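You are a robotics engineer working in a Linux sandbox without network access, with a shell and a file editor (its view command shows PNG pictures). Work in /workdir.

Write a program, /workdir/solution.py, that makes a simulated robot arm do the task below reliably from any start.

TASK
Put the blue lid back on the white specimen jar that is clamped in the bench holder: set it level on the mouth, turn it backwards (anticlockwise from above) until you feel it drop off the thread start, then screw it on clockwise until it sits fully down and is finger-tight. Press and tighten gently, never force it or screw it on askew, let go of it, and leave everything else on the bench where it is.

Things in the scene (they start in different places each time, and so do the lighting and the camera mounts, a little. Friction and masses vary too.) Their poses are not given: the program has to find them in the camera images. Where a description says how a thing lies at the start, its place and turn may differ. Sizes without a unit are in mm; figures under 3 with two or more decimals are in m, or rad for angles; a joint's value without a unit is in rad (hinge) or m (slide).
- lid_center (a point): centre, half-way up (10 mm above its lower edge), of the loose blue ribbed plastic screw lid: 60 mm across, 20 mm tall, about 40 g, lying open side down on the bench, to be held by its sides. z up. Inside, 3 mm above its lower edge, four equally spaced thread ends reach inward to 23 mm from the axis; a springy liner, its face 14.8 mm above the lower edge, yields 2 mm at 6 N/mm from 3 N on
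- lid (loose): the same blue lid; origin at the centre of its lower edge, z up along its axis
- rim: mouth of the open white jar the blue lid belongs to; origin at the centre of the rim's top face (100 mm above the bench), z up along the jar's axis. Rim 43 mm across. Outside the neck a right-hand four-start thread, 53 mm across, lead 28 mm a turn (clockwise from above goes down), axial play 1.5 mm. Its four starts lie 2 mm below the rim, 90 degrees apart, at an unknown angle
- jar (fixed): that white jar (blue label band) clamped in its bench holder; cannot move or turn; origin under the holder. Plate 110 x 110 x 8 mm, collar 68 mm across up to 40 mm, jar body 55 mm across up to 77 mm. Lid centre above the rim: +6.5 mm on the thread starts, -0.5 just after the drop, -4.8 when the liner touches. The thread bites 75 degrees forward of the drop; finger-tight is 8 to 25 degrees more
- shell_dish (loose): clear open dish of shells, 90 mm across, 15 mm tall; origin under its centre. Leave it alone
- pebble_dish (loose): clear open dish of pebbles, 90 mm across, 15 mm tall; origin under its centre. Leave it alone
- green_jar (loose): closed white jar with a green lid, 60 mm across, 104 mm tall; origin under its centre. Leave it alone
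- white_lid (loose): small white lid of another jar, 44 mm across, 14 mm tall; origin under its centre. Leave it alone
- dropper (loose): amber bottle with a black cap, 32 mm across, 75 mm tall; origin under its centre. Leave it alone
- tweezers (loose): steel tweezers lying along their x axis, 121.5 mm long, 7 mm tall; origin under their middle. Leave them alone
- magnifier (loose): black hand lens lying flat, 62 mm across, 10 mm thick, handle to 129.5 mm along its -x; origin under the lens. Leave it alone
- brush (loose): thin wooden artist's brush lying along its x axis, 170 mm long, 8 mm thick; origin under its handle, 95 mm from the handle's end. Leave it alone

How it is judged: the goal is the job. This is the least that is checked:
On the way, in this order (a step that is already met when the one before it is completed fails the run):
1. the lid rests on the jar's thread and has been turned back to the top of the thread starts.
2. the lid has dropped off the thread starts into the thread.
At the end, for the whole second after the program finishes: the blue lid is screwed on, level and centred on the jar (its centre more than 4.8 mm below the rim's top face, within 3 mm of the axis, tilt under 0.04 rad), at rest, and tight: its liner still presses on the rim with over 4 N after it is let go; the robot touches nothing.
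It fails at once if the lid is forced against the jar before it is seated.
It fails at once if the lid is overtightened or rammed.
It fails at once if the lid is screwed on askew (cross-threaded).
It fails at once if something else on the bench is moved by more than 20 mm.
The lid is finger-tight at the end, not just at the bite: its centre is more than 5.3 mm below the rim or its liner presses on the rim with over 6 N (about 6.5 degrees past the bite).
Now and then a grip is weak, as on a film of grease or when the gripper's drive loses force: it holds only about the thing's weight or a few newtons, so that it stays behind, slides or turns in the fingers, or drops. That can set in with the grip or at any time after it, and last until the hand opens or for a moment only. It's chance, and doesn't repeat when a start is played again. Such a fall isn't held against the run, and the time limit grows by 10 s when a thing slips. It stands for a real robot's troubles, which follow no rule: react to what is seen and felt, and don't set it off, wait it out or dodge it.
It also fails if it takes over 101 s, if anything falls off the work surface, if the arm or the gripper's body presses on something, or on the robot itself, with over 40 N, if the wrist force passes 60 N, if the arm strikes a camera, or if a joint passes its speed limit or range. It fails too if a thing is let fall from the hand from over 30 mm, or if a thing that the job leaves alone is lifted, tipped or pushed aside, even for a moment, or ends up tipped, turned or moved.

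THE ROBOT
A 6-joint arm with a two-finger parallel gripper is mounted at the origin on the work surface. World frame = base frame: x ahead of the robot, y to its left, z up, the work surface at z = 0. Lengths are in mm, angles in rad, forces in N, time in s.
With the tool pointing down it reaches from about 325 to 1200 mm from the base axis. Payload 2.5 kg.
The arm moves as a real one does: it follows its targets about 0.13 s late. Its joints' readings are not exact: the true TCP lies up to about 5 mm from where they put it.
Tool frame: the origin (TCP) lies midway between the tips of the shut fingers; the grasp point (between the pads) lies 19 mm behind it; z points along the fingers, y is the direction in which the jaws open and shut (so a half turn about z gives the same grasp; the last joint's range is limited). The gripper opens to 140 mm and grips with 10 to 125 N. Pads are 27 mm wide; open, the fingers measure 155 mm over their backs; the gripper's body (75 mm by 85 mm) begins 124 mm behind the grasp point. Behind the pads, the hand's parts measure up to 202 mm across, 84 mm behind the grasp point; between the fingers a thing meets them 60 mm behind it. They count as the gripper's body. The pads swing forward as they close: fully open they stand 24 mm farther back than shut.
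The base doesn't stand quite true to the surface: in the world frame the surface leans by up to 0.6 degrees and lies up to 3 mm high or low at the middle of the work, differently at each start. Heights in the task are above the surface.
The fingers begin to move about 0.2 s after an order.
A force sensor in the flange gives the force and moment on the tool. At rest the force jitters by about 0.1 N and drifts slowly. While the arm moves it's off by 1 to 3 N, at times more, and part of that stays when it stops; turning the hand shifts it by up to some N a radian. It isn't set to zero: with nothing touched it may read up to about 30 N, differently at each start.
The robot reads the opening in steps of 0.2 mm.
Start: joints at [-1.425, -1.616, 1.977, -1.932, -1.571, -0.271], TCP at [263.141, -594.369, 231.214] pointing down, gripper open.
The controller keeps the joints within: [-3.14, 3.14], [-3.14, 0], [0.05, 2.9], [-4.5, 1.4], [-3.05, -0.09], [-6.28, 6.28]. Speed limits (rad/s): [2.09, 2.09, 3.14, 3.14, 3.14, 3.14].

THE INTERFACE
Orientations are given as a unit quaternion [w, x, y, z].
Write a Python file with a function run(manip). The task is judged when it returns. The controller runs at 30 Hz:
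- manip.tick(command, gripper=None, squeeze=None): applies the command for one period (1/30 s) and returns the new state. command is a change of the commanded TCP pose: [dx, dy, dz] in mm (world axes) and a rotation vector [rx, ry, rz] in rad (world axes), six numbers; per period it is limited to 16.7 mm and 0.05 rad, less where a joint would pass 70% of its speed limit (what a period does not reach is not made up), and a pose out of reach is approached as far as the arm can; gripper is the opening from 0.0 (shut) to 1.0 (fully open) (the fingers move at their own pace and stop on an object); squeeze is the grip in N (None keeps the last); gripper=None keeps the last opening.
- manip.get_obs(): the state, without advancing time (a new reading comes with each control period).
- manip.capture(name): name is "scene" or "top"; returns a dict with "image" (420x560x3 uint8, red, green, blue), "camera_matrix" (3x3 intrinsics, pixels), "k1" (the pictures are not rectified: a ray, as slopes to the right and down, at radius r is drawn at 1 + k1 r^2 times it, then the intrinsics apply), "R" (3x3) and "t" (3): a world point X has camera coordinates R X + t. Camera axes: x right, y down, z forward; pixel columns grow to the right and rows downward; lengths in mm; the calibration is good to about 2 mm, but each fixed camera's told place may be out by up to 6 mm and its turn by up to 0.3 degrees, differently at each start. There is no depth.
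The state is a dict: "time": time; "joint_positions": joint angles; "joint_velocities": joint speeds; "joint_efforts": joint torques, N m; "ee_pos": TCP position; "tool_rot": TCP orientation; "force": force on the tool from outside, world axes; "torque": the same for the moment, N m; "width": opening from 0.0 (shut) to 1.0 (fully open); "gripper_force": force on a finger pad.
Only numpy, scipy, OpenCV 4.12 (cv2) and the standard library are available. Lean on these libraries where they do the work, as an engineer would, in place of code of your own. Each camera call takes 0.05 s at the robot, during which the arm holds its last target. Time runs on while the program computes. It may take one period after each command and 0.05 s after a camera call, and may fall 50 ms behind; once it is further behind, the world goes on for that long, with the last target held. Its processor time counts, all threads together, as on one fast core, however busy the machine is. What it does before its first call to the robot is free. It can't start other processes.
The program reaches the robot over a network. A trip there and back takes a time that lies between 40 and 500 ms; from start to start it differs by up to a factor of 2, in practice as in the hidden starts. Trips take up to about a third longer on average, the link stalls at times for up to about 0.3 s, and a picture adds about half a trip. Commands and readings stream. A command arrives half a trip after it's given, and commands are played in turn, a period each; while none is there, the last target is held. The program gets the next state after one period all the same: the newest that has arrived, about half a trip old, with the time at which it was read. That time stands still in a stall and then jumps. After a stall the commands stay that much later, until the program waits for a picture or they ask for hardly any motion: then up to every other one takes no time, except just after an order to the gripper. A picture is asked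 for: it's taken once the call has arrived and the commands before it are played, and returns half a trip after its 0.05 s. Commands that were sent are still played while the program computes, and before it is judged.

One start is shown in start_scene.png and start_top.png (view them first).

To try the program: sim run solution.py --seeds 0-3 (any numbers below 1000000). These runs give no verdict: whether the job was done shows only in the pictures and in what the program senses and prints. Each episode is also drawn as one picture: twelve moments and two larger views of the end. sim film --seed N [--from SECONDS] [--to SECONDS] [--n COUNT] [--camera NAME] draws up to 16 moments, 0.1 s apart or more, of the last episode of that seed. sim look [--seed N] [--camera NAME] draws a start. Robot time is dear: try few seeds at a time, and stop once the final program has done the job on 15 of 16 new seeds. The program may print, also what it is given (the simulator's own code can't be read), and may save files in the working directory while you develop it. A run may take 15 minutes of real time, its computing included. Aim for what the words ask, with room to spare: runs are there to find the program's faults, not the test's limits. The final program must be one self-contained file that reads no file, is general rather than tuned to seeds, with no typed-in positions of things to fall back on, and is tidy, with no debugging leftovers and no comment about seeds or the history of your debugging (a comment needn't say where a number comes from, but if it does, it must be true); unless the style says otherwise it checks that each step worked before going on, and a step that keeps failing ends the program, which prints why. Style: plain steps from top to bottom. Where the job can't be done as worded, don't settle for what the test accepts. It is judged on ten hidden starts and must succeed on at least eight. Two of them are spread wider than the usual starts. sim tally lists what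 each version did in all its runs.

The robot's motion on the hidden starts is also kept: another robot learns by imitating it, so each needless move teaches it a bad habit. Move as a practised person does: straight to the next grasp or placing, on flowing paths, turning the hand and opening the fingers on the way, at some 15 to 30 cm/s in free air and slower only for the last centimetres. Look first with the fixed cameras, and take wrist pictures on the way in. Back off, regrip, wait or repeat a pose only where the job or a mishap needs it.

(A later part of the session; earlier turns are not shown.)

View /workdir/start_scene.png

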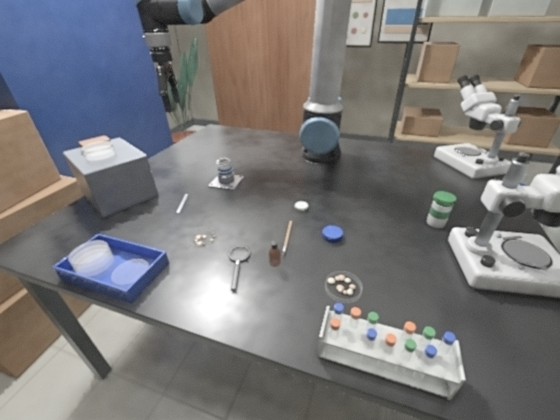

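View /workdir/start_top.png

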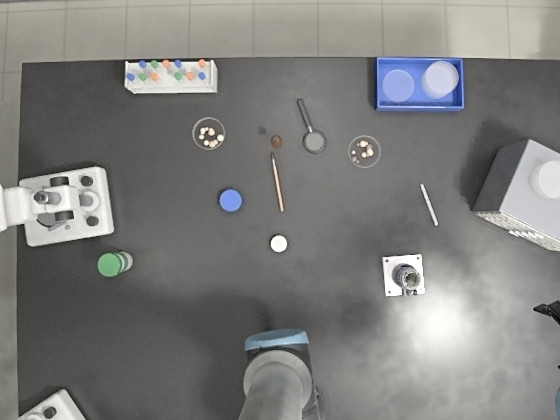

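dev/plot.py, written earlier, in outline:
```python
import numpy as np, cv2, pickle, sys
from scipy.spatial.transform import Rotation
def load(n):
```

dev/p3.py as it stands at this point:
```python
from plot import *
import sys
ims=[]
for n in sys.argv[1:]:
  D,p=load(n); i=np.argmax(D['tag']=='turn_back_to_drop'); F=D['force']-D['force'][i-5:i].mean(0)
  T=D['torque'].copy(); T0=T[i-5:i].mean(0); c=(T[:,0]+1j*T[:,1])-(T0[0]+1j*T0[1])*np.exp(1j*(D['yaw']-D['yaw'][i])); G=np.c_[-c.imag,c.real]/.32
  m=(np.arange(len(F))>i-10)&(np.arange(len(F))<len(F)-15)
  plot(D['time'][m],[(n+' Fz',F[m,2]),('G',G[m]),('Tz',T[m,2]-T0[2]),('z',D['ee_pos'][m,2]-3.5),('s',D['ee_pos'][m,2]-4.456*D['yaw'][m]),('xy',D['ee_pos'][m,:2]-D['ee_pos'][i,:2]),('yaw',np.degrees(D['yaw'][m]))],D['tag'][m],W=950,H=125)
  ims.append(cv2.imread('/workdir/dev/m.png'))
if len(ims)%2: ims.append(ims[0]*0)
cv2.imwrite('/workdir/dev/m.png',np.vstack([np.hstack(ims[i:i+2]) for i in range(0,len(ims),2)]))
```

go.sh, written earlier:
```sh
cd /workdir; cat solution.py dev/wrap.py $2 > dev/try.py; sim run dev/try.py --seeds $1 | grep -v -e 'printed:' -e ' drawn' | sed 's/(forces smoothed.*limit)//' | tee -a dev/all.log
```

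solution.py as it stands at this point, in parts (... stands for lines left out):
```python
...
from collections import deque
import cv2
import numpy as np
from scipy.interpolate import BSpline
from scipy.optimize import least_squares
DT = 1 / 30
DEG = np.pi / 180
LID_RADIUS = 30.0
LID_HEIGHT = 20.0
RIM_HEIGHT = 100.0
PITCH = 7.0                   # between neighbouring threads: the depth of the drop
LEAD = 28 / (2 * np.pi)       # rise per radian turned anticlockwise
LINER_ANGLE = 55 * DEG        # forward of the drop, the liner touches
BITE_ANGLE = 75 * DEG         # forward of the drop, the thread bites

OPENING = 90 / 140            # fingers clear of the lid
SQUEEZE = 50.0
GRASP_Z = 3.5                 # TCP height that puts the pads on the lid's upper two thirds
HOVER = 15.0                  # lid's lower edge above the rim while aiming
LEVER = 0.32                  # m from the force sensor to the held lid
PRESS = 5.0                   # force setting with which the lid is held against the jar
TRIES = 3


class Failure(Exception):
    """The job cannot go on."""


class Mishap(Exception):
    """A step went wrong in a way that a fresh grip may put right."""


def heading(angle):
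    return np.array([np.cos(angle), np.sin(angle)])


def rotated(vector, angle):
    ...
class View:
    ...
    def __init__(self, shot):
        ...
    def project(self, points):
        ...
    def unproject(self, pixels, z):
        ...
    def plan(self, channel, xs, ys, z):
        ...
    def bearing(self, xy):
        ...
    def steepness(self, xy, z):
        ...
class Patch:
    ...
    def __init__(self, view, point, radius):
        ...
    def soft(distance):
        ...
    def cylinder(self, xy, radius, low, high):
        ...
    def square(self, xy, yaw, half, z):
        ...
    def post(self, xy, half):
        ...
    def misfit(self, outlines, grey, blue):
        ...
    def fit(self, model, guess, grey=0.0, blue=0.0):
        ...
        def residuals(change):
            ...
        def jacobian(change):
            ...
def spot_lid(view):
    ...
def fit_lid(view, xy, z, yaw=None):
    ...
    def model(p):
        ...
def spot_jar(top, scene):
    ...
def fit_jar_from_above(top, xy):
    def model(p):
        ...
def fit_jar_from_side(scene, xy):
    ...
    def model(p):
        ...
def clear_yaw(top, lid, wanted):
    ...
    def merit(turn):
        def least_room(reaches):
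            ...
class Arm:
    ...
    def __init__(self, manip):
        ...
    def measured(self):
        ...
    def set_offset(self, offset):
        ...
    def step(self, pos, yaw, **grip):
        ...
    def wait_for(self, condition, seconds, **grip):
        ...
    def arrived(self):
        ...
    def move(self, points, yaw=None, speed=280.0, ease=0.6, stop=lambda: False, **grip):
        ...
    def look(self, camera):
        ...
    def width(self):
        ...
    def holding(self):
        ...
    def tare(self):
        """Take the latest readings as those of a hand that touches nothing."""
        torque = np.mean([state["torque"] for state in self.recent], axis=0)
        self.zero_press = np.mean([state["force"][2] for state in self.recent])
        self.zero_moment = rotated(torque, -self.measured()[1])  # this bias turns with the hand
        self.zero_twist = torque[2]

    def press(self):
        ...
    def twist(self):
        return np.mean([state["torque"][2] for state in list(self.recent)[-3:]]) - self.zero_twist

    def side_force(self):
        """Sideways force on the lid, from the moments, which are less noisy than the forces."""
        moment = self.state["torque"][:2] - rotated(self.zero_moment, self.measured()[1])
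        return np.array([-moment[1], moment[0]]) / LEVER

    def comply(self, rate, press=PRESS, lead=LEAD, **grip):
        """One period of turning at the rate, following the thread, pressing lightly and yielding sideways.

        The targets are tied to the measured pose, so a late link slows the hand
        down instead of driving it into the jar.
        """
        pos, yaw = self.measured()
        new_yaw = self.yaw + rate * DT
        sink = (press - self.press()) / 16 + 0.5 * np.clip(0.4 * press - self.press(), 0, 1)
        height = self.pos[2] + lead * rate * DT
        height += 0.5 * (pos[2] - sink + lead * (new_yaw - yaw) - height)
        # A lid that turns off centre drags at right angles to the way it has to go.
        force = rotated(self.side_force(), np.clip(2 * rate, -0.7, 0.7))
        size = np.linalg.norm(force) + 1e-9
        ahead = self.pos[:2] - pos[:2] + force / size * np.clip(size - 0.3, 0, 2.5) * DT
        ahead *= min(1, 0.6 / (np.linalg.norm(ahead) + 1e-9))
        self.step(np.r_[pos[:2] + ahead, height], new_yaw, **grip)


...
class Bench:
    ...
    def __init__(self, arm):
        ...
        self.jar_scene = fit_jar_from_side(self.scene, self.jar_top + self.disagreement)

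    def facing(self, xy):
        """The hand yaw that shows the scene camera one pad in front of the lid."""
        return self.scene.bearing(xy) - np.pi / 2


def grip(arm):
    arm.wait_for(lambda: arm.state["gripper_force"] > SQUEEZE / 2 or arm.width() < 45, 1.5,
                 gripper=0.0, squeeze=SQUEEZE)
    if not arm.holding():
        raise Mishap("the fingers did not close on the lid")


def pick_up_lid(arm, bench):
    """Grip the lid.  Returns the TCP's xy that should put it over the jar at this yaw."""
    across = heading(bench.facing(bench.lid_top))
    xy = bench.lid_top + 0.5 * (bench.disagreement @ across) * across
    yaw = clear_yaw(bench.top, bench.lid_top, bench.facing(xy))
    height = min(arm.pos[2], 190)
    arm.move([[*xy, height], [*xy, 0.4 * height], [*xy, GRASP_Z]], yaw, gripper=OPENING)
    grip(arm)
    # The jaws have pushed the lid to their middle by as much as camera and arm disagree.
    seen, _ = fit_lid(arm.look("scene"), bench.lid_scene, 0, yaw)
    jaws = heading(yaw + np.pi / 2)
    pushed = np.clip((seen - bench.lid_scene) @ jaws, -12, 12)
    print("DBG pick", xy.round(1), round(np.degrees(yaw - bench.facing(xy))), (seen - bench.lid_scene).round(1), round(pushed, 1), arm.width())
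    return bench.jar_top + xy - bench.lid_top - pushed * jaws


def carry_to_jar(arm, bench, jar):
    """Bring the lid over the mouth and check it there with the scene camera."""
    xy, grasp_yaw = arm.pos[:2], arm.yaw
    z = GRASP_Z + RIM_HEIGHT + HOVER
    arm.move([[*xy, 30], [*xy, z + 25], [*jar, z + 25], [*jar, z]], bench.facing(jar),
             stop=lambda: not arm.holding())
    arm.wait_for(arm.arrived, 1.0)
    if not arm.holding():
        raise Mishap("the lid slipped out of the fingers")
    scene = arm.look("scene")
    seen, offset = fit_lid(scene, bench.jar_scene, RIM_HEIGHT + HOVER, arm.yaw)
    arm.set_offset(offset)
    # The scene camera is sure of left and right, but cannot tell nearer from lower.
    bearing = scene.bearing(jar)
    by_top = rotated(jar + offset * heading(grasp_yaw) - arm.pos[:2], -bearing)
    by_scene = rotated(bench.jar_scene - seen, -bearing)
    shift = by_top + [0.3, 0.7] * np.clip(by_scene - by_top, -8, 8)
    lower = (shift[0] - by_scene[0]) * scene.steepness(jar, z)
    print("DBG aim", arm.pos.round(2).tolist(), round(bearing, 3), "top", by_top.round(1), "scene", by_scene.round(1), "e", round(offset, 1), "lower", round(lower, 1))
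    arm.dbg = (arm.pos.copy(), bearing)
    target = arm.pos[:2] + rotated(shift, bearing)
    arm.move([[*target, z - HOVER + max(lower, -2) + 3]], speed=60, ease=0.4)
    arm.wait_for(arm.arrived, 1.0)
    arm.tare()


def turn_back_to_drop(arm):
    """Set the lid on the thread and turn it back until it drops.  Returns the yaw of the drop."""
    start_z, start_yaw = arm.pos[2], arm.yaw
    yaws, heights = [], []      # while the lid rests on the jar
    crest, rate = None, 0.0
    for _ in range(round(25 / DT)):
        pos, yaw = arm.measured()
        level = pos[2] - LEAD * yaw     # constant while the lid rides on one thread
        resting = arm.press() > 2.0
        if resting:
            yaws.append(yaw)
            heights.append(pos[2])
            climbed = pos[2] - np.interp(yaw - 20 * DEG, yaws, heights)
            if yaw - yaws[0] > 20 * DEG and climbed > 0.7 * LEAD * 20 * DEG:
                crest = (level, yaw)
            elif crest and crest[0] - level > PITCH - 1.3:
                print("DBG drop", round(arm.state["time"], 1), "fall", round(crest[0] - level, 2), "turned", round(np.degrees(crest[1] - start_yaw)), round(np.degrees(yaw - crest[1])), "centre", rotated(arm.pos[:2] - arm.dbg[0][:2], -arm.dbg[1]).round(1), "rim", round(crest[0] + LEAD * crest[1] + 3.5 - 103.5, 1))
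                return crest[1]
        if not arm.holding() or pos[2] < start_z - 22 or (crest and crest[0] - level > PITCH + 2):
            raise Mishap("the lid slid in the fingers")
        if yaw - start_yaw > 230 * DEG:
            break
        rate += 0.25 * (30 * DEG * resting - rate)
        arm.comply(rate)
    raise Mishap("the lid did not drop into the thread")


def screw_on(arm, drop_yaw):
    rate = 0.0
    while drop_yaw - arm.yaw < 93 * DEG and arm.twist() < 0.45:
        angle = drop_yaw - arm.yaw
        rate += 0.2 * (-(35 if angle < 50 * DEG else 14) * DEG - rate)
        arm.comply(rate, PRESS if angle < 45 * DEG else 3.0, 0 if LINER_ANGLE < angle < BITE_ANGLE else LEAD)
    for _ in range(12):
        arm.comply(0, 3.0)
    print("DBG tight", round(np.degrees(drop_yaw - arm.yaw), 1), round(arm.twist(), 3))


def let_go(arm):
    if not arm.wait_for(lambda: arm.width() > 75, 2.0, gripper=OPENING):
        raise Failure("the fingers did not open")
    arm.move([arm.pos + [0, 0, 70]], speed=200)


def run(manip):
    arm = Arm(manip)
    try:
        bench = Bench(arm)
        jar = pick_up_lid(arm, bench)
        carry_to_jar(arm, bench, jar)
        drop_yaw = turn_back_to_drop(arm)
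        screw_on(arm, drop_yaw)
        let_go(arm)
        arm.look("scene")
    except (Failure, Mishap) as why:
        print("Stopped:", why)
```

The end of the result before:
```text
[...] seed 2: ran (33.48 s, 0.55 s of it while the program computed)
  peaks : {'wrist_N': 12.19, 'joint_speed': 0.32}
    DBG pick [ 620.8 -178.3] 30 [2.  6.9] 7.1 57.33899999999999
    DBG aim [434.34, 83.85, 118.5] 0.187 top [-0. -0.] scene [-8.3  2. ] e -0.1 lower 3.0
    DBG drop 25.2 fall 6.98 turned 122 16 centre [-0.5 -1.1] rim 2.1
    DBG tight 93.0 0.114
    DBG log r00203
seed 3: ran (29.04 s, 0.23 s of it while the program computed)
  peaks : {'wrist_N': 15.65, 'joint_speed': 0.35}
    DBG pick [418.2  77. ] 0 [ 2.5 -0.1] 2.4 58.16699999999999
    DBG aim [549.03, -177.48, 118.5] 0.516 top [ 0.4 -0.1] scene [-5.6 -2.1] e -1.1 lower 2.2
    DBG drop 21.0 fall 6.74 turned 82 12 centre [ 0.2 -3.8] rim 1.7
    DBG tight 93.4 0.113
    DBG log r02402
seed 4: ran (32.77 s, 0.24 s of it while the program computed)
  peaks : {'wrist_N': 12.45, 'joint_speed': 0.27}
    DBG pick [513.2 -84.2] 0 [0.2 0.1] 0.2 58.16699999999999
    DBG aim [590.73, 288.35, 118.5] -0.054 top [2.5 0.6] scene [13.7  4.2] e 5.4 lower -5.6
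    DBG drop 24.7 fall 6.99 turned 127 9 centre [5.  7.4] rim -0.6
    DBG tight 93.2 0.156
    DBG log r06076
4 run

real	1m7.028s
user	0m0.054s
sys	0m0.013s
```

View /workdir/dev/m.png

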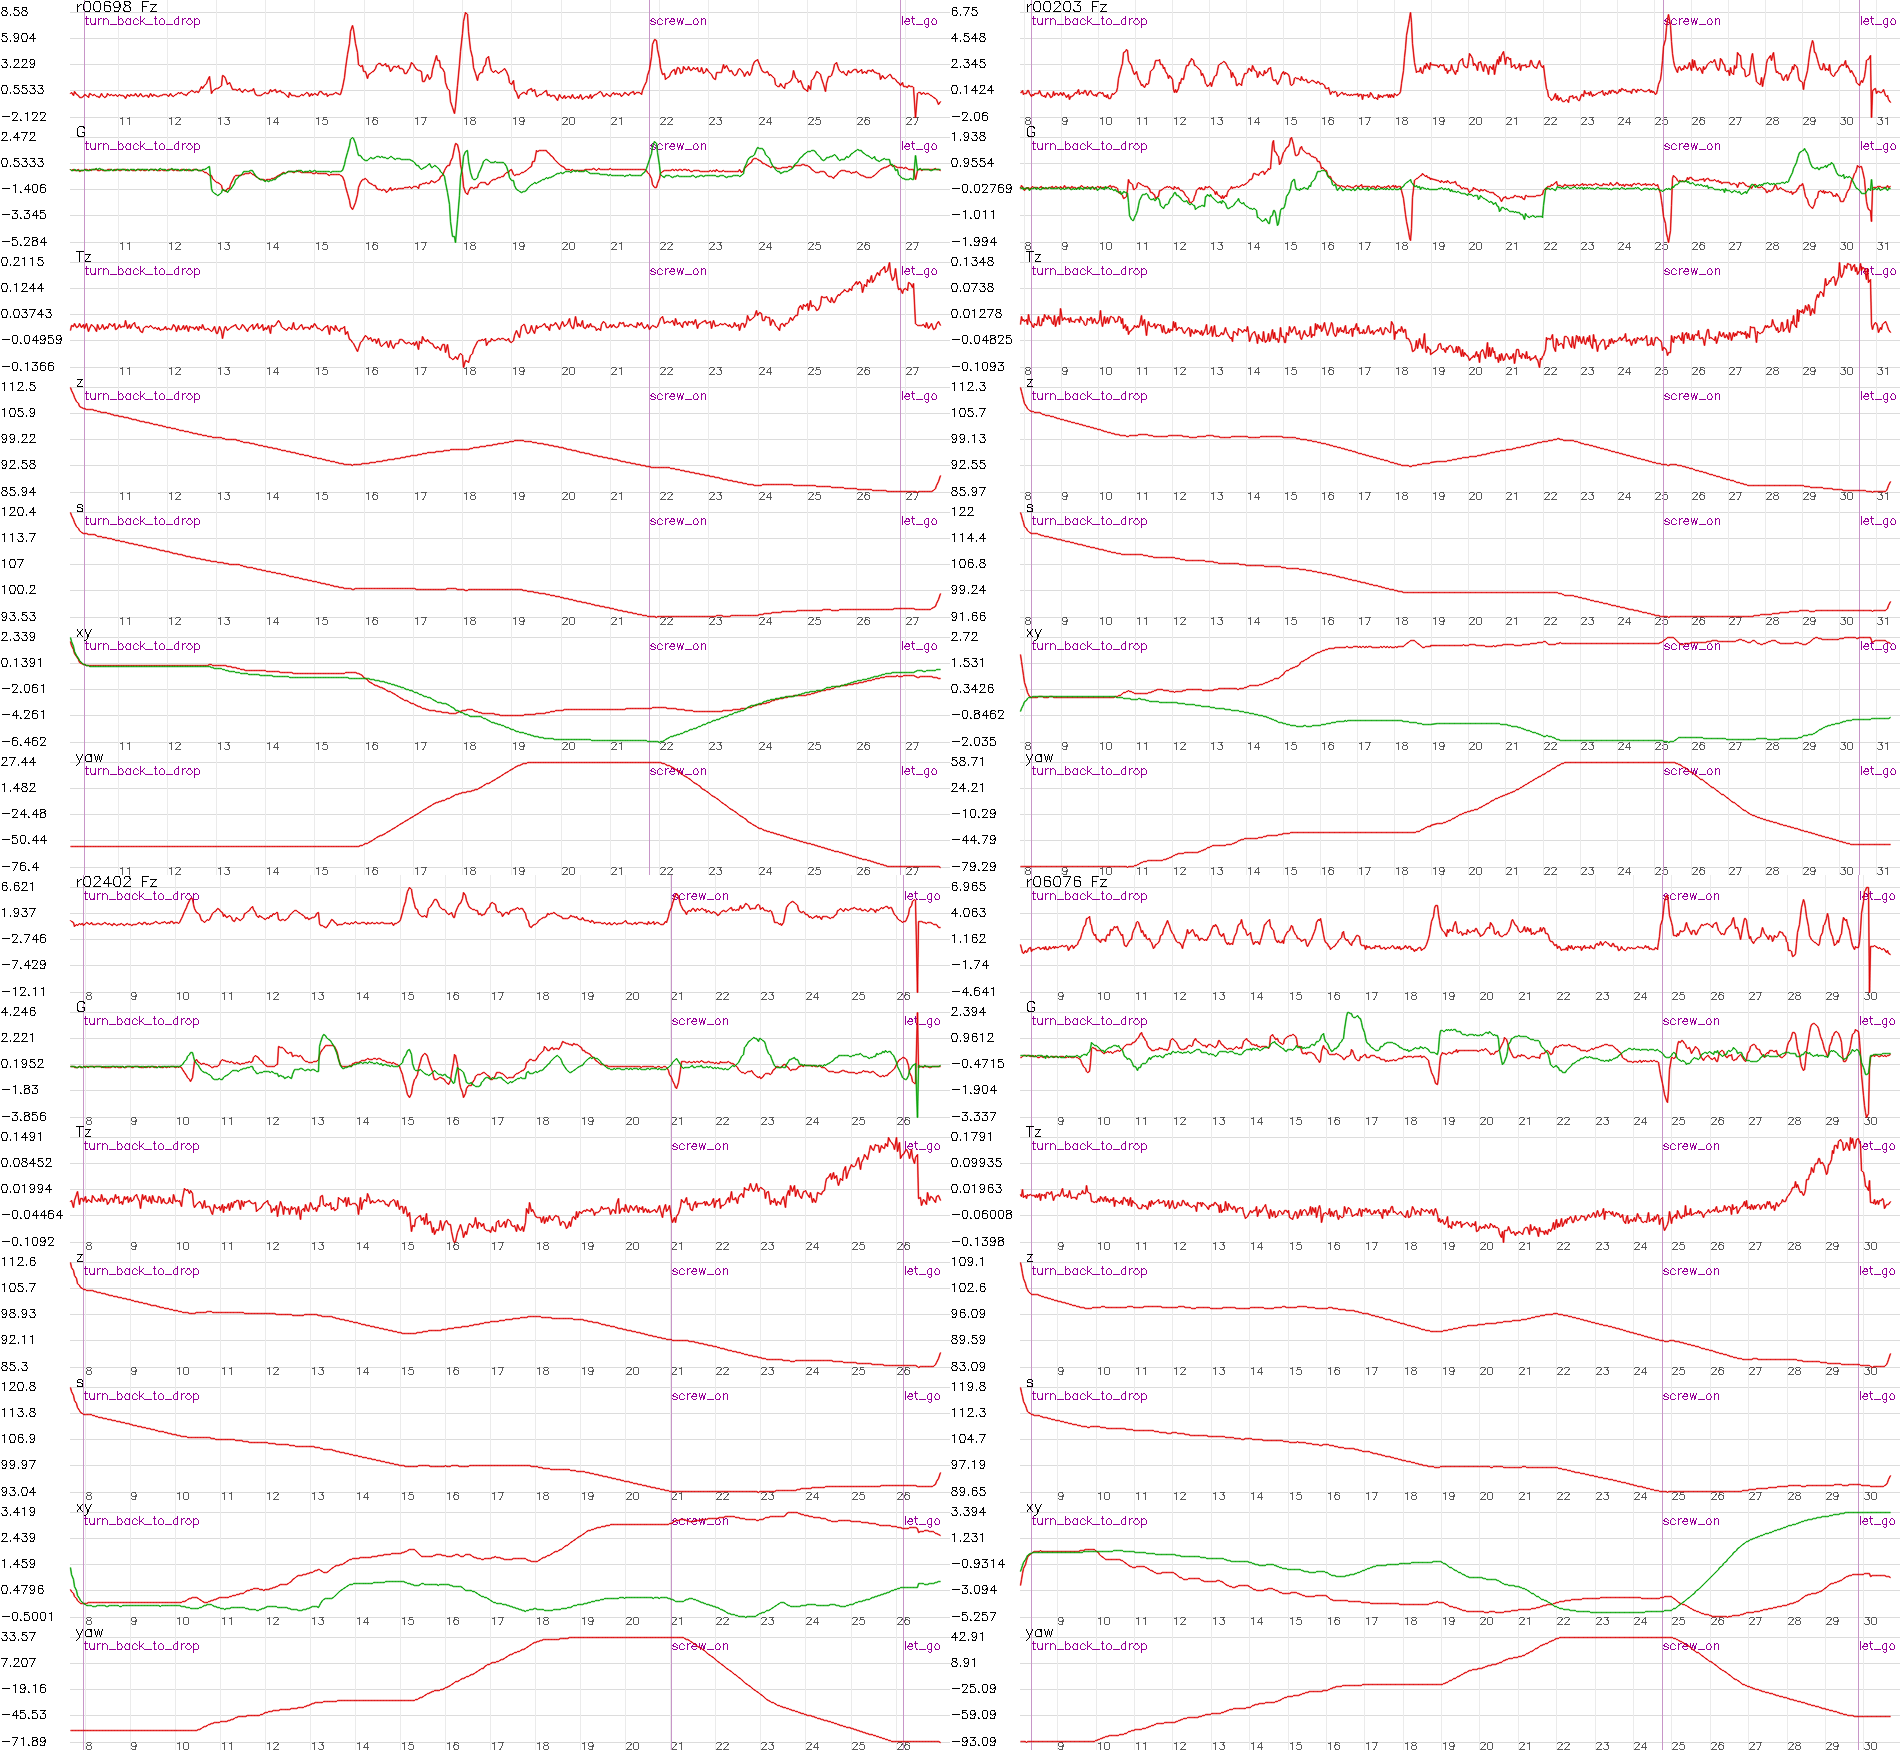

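```bash
cd /workdir/dev; cat > t7.py <<'E'
from plot import *
for n in ['r00698','r00203','r02402','r06076']:
  D,p=load(n); i=np.argmax(D['tag']=='turn_back_to_drop'); F=D['force']-D['force'][i-5:i].mean(0)
  T=D['torque'].copy(); T0=T[i-5:i].mean(0); c=(T[:,0]+1j*T[:,1])-(T0[0]+1j*T0[1])*np.exp(1j*(D['yaw']-D['yaw'][i])); G=np.c_[-c.imag,c.real]/.32
  m=np.where((D['tag']=='turn_back_to_drop')|(D['tag']=='screw_on'))[0][20:]
  best=None
  for d in np.arange(4,14,.25):
    c=np.stack([np.interp(m-d,np.arange(len(F)),D['cmd'][:,k]) for k in range(3)],1); E=D['ee_pos'][m]-c
    A=np.c_[G[m],F[m,2],np.ones(len(m))]; x=np.linalg.lstsq(A,E,rcond=None)[0]; r=(A@x-E)[:,2].std()
    if best is None or r<best[0]: best=(r,d,x)
  print(n,best[:2]); print(best[2].T.round(3))
  j=np.where(D['tag']=='grip')[0]; print('grip',len(j),(D['force'][j[-1]:j[-1]+12]-D['force'][j[0]])[:,2].round(1), 'lift Fz',F[j[-1]:i,2].round(0)[::6])
E
python3 t7.py
```

```bash
cd /workdir; ls -t pics | head -4
```

```text
r00698 (np.float64(0.03946926468237662), np.float64(6.5))
[[ 0.074 -0.026  0.052 -0.017]
 [-0.033  0.1   -0.069  0.023]
 [ 0.05  -0.056  0.076 -0.003]]
grip 14 [4.9 8.2 8.1 8.4 8.2 8.1 7.5 5.  2.2 0.7 0.6 0.4] lift Fz [ 4.  6. -2. -2.  0.  0.  1. -1.  0.  0. -0.  0.  0. -1. -1. -0. -0. -0.
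 -0.  0.  0. -0.]
r00203 (np.float64(0.09698777805206968), np.float64(8.5))
[[ 0.128 -0.026  0.08  -0.023]
 [-0.027  0.064 -0.017  0.007]
 [ 0.109  0.011  0.066 -0.048]]
grip 15 [ 5.2  8.2  8.2  8.2  8.3  8.2  8.   6.5  4.5  0.8  0.4 -0.2] lift Fz [ 4.  7. -1. -2. -0. -1. -0. -1. -1. -1.  1. -1. -0. -0.  0. -0.]
r02402 (np.float64(0.040846790777086174), np.float64(6.5))
[[ 0.091 -0.034  0.064 -0.031]
 [-0.031  0.092 -0.043  0.02 ]
 [ 0.063 -0.026  0.07   0.001]]
grip 13 [47.5 12.9 12.9 13.1 13.  12.4 11.4  6.1  0.6 -0.1 -0.3 -0.5] lift Fz [47. 11. -2. -1.  0.  1.  1.  0. -1.  0. -0. -0. -0.  0. -0.]
r06076 (np.float64(0.04248271658525126), np.float64(6.75))
[[ 0.132  0.012  0.073 -0.018]
 [ 0.014  0.083  0.011 -0.029]
 [ 0.065  0.004  0.079 -0.001]]
grip 14 [49.5  7.4  7.8  7.7  7.8  7.6  7.3  5.3  3.   0.1 -0.1 -0.6] lift Fz [49.  7. -2. -2. -1.  1.  0. -0. -0. -1.  0. -0.  0. -0. -0.  1. -0.  0.]
```

```text
film_19_4.png
film_19_3.png
film_19_2.png
film_19_1.png
```

```bash
cd /workdir; python3 - <<'E'
s=open('solution.py').read()
s=s.replace('''PRESS = 5.0                   # force setting with which the lid is held against the jar
TRIES = 3
''','''
# The arm gives way by 1 mm to about 13 N, so a target set below the hand is a gentle press.
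PRESS = 0.33
LIGHT_PRESS = 0.18
SEEK = 0.5                    # added to the press while nothing is felt
TOUCH = 2.2                   # N from which the lid counts as resting on the jar

TIGHT_ANGLE = BITE_ANGLE + 16 * DEG
TIGHT_TWIST = 0.11            # N m gained over running free: the least for a tight lid,
USUAL_TWIST = 0.15            # what a finger-tight lid usually takes,
MOST_TWIST = 0.27             # and the most that is ever applied
TRIES = 3
''')
s=s.replace('''class Mishap(Exception):
    """A step went wrong in a way that a fresh grip may put right."""
''','''class Lost(Exception):
    """The lid is no longer in the hand."""


class Slipped(Exception):
    """The lid, on the jar, does not follow the hand."""
''')
i=s.index("    def comply("); j=s.index("        # A lid that turns off centre")
s=s[:i]+'''    def comply(self, rate, press, lead=LEAD, **grip):
        """One period of turning at the rate, following the thread, pressing and yielding sideways.

        The targets are tied to the measured pose, so a late link slows the hand
        down instead of driving it into the jar.
        """
        pos, yaw = self.measured()
        new_yaw = self.yaw + rate * DT
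        height = self.pos[2] + lead * rate * DT
        height += 0.5 * (pos[2] - press + lead * (new_yaw - yaw) - height)
'''+s[j:]
i=s.index("def grip(arm)")
s=s[:i]+'''def pick_up_lid(arm, bench):
    """Grip the lid on the bench.  Returns the xy that should bring the hand over the jar."""
    across = heading(bench.facing(bench.lid_top))
    xy = bench.lid_top + 0.5 * (bench.disagreement @ across) * across
    yaw = clear_yaw(bench.top, bench.lid_top, bench.facing(xy))
    height = min(arm.pos[2], 190)
    arm.move([[*xy, height], [*xy, 0.4 * height], [*xy, GRASP_Z]], yaw, gripper=OPENING)
    arm.wait_for(lambda: arm.state["gripper_force"] > SQUEEZE / 2 or arm.width() < 45, 1.2,
                 gripper=0.0, squeeze=SQUEEZE)
    if not arm.holding():
        raise Lost("the fingers did not close on the lid")
    # The jaws have pushed the lid to their middle by as much as camera and arm disagree.
    seen, _ = fit_lid(arm.look("scene"), bench.lid_scene, 0, yaw)
    jaws = heading(yaw + np.pi / 2)
    pushed = np.clip((seen - bench.lid_scene) @ jaws, -12, 12)
    print("DBG pick", xy.round(1), round(np.degrees(yaw - bench.facing(xy))), (seen - bench.lid_scene).round(1), round(pushed, 1), round(arm.width(), 1))
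    return bench.jar_top + xy - bench.lid_top - pushed * jaws


def carry_to_jar(arm, bench, jar):
    """Bring the lid to just above the mouth, checking it there with the scene camera.

    Returns whether the lid is seen to have slid down in the fingers.
    """
    xy, grasp_yaw = arm.pos[:2], arm.yaw
    z = GRASP_Z + RIM_HEIGHT + HOVER
    arm.move([[*xy, 30], [*xy, z + 25], [*jar, z + 25], [*jar, z]], bench.facing(jar),
             stop=lambda: not arm.holding())
    arm.wait_for(arm.arrived, 1.0)
    if not arm.holding():
        raise Lost("the lid slipped out of the fingers")
    scene = arm.look("scene")
    seen, offset = fit_lid(scene, bench.jar_scene, RIM_HEIGHT + HOVER, arm.yaw)
    arm.set_offset(offset)
    # The scene camera is sure of left and right, but cannot tell nearer from lower.
    bearing = scene.bearing(jar)
    by_top = rotated(jar + offset * heading(grasp_yaw) - arm.pos[:2], -bearing)
    by_scene = rotated(bench.jar_scene - seen, -bearing)
    shift = by_top + [0.2, 0.7] * np.clip(by_scene - by_top, -8, 8)
    lower = (shift[0] - by_scene[0]) * scene.steepness(jar, z)
    print("DBG aim", "top", by_top.round(1), "scene", by_scene.round(1), "e", round(offset, 1), "lower", round(lower, 1))
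    arm.dbg = (arm.pos.copy(), bearing)
    target = arm.pos[:2] + rotated(shift, bearing)
    arm.move([[*target, z - HOVER + max(lower, -1) + 2.5]], speed=60, ease=0.4)
    arm.wait_for(arm.arrived, 1.0)
    arm.tare()
    return lower > 7


def turn_back_to_drop(arm):
    """Set the lid on the thread and turn it back until it drops.

    Returns the yaw at which it dropped and the height at that yaw of the thread it fell on.
    """
    start_yaw, floor = arm.yaw, arm.pos[2] - 21
    yaws, heights = [], []      # while the lid rests on the jar
    crest_level = crest_yaw = None
    rate, deadline = 0.0, arm.state["time"] + 30
    while arm.yaw - start_yaw < 220 * DEG and arm.state["time"] < deadline:
        pos, yaw = arm.measured()
        level = pos[2] - LEAD * yaw     # constant while the lid rides on one thread
        resting = arm.press() > TOUCH
        if resting:
            yaws.append(yaw)
            heights.append(pos[2])
            floor = max(floor, pos[2] - 13)
            climbed = pos[2] - np.interp(yaw - 20 * DEG, yaws, heights)
            if yaw - yaws[0] > 20 * DEG and climbed > 0.7 * LEAD * 20 * DEG:
                crest_level, crest_yaw = level, yaw
            elif crest_yaw is not None and crest_level - level > PITCH - 1.2:
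                print("DBG drop", round(arm.state["time"], 1), "fall", round(crest_level - level, 2), "turned", round(np.degrees(crest_yaw - start_yaw)), round(np.degrees(yaw - crest_yaw)), "centre", rotated(arm.pos[:2] - arm.dbg[0][:2], -arm.dbg[1]).round(1), "rim", round(crest_level + LEAD * crest_yaw + 3.5 - 103.5, 1))
                return crest_yaw, level + LEAD * crest_yaw
        if not arm.holding() or pos[2] < floor or (crest_yaw is not None and crest_level - level > PITCH + 1.5):
            raise Slipped("the lid slid in the fingers")
        rate += 0.25 * (30 * DEG * resting - rate)
        arm.comply(rate, PRESS + SEEK * np.clip(TOUCH + 0.5 - arm.press(), 0, 1))
    raise Slipped("the lid did not drop into the thread")


def screw_on(arm, drop=None):
    """Turn the lid down until it is finger-tight.

    Angle, depth and torque must agree, counted from the drop.  After a slip
    the drop is not known any more and the torque alone decides.
    """
    start_yaw, start_z = drop or (arm.yaw, arm.pos[2])
    tight_z = start_z - LEAD * (TIGHT_ANGLE - BITE_ANGLE + LINER_ANGLE)
    angles, twists = [], []
    rate = 0.0
    while True:
        pos, yaw = arm.measured()
        angle = start_yaw - arm.yaw
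        angles.append(angle)
        twists.append(arm.twist())
        gained = twists[-1] - min(t for a, t in zip(angles, twists) if a > angle - 45 * DEG)
        if drop:
            far_enough = angle > TIGHT_ANGLE and pos[2] < tight_z + 0.4
            enough = TIGHT_TWIST if far_enough else MOST_TWIST
            slid = pos[2] < max(start_z - LEAD * (start_yaw - yaw), tight_z) - 1.5
            speed = 35 * DEG if angle < LINER_ANGLE else 14 * DEG
            lead = 0.0 if LINER_ANGLE < angle < BITE_ANGLE else LEAD
        else:
            enough, slid, speed, lead = USUAL_TWIST, pos[2] < start_z - 10, 14 * DEG, 0.5 * LEAD
        if gained > enough:
            break
        if slid or angle > TIGHT_ANGLE + 30 * DEG or not arm.holding():
            raise Slipped("the lid turned or slid in the fingers")
        rate += 0.2 * (-speed - rate)
        arm.comply(rate, LIGHT_PRESS, lead)
    print("DBG tight", round(np.degrees(angle), 1), "gained", round(gained, 3), "z", round(pos[2] - tight_z, 2))
    if drop and angle < BITE_ANGLE - 10 * DEG:
        raise Failure("the lid jams before it is seated")
    for _ in range(6):
        arm.comply(0.0, 0.0)


def open_hand(arm):
    if not arm.wait_for(lambda: arm.width() > 75, 2.0, gripper=OPENING):
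        raise Failure("the fingers did not open")


def regrip_on_jar(arm, xy, yaw):
    """Let the lid settle on the jar and take it again, slowly and giving way to it."""
    open_hand(arm)
    arm.move([[*xy, arm.pos[2]], [*xy, GRASP_Z + RIM_HEIGHT - 10]], yaw, speed=100, ease=0.4)
    arm.wait_for(arm.arrived, 1.0)
    arm.wait_for(lambda: False, 0.2)
    arm.tare()
    for width in np.linspace(72, 54, 45):
        arm.comply(0.0, 0.0, gripper=width / 140, squeeze=10.0)
    for squeeze in np.r_[np.linspace(10, SQUEEZE, 10), [SQUEEZE] * 10]:
        arm.comply(0.0, 0.0, gripper=0.0, squeeze=squeeze)
    if not arm.holding():
        raise Lost("the lid is not on the jar any more")


def find_lid_again(arm, bench):
    """Look for a lid that has left the hand.  Returns whether it lies on the jar."""
    open_hand(arm)
    arm.set_offset(0.0)
    arm.move([[*arm.pos[:2], max(arm.pos[2], 150)]])
    scene = arm.look("scene")
    if bench.lid_is_on_jar(scene):
        return True
    lid = spot_lid(scene)
    if lid is not None:
        bench.lid_scene, _ = fit_lid(scene, lid, 0)
        bench.lid_top = bench.lid_scene - bench.disagreement
        return False
    # Something hides it from the side: swing the arm out of the top camera's way.
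    aside = rotated(arm.pos[:2], -np.copysign(0.6, arm.pos[1]))
    arm.move([[*aside, 230]])
    arm.wait_for(arm.arrived, 1.0)
    top = arm.look("top")
    lid = spot_lid(top)
    if lid is None:
        raise Failure("the dropped lid is nowhere to be seen lying flat")
    bench.lid_top, _ = fit_lid(top, lid, 0)
    bench.lid_scene = bench.lid_top + bench.disagreement
    return False


def seat_and_tighten(arm, bench, crooked):
    """From the lid in the hand over the mouth to the lid tight.  A slip is met with a fresh grip."""
    for _ in range(TRIES):
        try:
            drop = turn_back_to_drop(arm)
            break
        except Slipped as why:
            print("Gripping again:", why)
            regrip_on_jar(arm, arm.pos[:2], bench.facing(arm.pos))
            crooked = True
    else:
        raise Failure("the lid will not drop into the thread")

    if crooked:     # lying in the thread, it comes level as soon as it is let go
        before = arm.measured()[0][2]
        regrip_on_jar(arm, arm.pos[:2], arm.yaw)
        drop = None

    for _ in range(TRIES):
        try:
            return screw_on(arm, drop)
        except Slipped as why:
            print("Gripping again:", why)
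            regrip_on_jar(arm, arm.pos[:2], arm.yaw)
            drop = None
    raise Failure("the lid will not come tight")


def put_lid_on_jar(arm):
    bench = Bench(arm)
    jar, on_jar = bench.jar_top, False
    for _ in range(TRIES):
        try:
            if on_jar:
                regrip_on_jar(arm, jar, bench.facing(jar))
                crooked = True
            else:
                jar = pick_up_lid(arm, bench)
                crooked = carry_to_jar(arm, bench, jar)
            seat_and_tighten(arm, bench, crooked)
            break
        except Lost as why:
            print("Looking for the lid:", why)
            on_jar = find_lid_again(arm, bench)
    else:
        raise Failure("the lid keeps getting away")

    open_hand(arm)
    arm.move([arm.pos + [0, 0, 70]], speed=200)
    if not bench.lid_is_on_jar(arm.look("scene")):
        raise Failure("the lid is not seen on the jar")


def run(manip):
    try:
        put_lid_on_jar(Arm(manip))
        print("The lid is on and finger-tight.")
    except Failure as why:
        print("Stopped:", why)
'''
s=s.replace("        before = arm.measured()[0][2]\n","")
s=s.replace('''        return self.scene.bearing(xy) - np.pi / 2
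''','''        return self.scene.bearing(xy) - np.pi / 2

    def lid_is_on_jar(self, scene):
        span = np.arange(-15, 16, 5.0)
        x, y = self.jar_scene
        before, now = (view.plan(view.blue, x + span, y + span, RIM_HEIGHT + 8).mean() for view in (self.scene, scene))
        print("DBG blue", round(now - before))
        return now - before > 12
''')
s=s.replace("list(self.recent)[-3:]]","self.recent]")
open('solution.py','w').write(s)
E
time bash dev/go.sh 5-10 | tee dev/last; cd dev; python3 p3.py $(grep 'DBG log' last | awk '{print $3}')
```

View /workdir/dev/m.png

```text
seed 5: ran (29.05 s, 0.38 s of it while the program computed)
  peaks : {'wrist_N': 14.08, 'joint_speed': 0.33}
    DBG pick [514.8 276.2] 5 [-0.3  0.1] -0.3 57.5
    DBG aim top [-0.2  0.1] scene [ 2.2 -3.8] e 0.5 lower -1.0
    DBG drop 20.6 fall 6.81 turned 90 10 centre [-0.8 -5.4] rim -3.6
    DBG tight 105.9 gained 0.111 z -0.62
    DBG blue 79
    The lid is on and finger-tight.
    DBG log r01074
seed 6: ran (24.27 s, 0.38 s of it while the program computed)
  peaks : {'wrist_N': 12.63, 'joint_speed': 0.26}
    DBG pick [537.4 -90.9] 0 [-2.5 -0.6] -2.5 57.5
    DBG aim top [0.1 0. ] scene [-1.3 -1.6] e 0.5 lower 0.7
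    DBG drop 16.6 fall 6.82 turned 84 14 centre [1.9 0.3] rim 1.3
    DBG tight 93.0 gained 0.25 z 0.38
    DBG blue 31
    The lid is on and finger-tight.
    DBG log r02544
seed 7: ran (25.91 s, 0.38 s of it while the program computed)
  peaks : {'wrist_N': 11.41, 'joint_speed': 0.36}
    DBG pick [469.6 304.7] 0 [-2.1  0.3] -2.1 57.5
    DBG aim top [-0.6  0.2] scene [-2.6 -1.5] e 1.0 lower 1.0
    DBG drop 18.3 fall 6.9 turned 34 13 centre [-2.3 -2.6] rim -2.1
    DBG tight 91.1 gained 0.163 z 0.39
    DBG blue 93
    The lid is on and finger-tight.
    DBG log r01423
seed 8: ran (28.19 s, 0.33 s of it while the program computed)
  peaks : {'wrist_N': 14.5, 'joint_speed': 0.3}
    DBG pick [ 486.3 -172.1] 0 [2.4 0.5] 2.4 57.3
    DBG aim top [0.9 0.2] scene [0.6 3.3] e 2.3 lower 0.1
    DBG drop 20.6 fall 6.91 turned 104 12 centre [4. 4.] rim 0.6
    DBG tight 92.2 gained 0.153 z 0.39
    DBG blue 63
    The lid is on and finger-tight.
    DBG log r00144
seed 9: ran (26.11 s, 0.16 s of it while the program computed)
  peaks : {'wrist_N': 16.82, 'joint_speed': 0.32}
    DBG pick [473.7  88. ] 0 [7.8 1. ] 7.8 57.8
    DBG aim top [-1.3  0.2] scene [-3.  -0.4] e 4.8 lower 0.7
    DBG drop 18.7 fall 6.73 turned 114 10 centre [ 0.4 -0.4] rim 0.7
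    DBG tight 91.5 gained 0.154 z 0.35
    DBG blue 78
    The lid is on and finger-tight.
    DBG log r02595
seed 10: ran (27.48 s, 0.07 s of it while the program computed)
  peaks : {'wrist_N': 12.9, 'joint_speed': 0.24}
    DBG pick [ 530.7 -165.8] 0 [2.1 0.1] 1.9 58.2
    Looking for the lid: the lid slipped out of the fingers
    DBG blue 0
    DBG pick [ 531.2 -165.8] 0 [ 1.4 -0.4] 1.0 57.3
    DBG aim top [1.5 0.2] scene [2.  1.5] e 4.9 lower -0.3
    DBG drop 19.9 fall 6.9 turned 45 12 centre [2.4 1.9] rim 1.3
    DBG tight 91.1 gained 0.218 z 0.38
    DBG blue 77
    The lid is on and finger-tight.
    DBG log r01767
6 run

real	2m23.233s
user	0m0.067s
sys	0m0.036s
```

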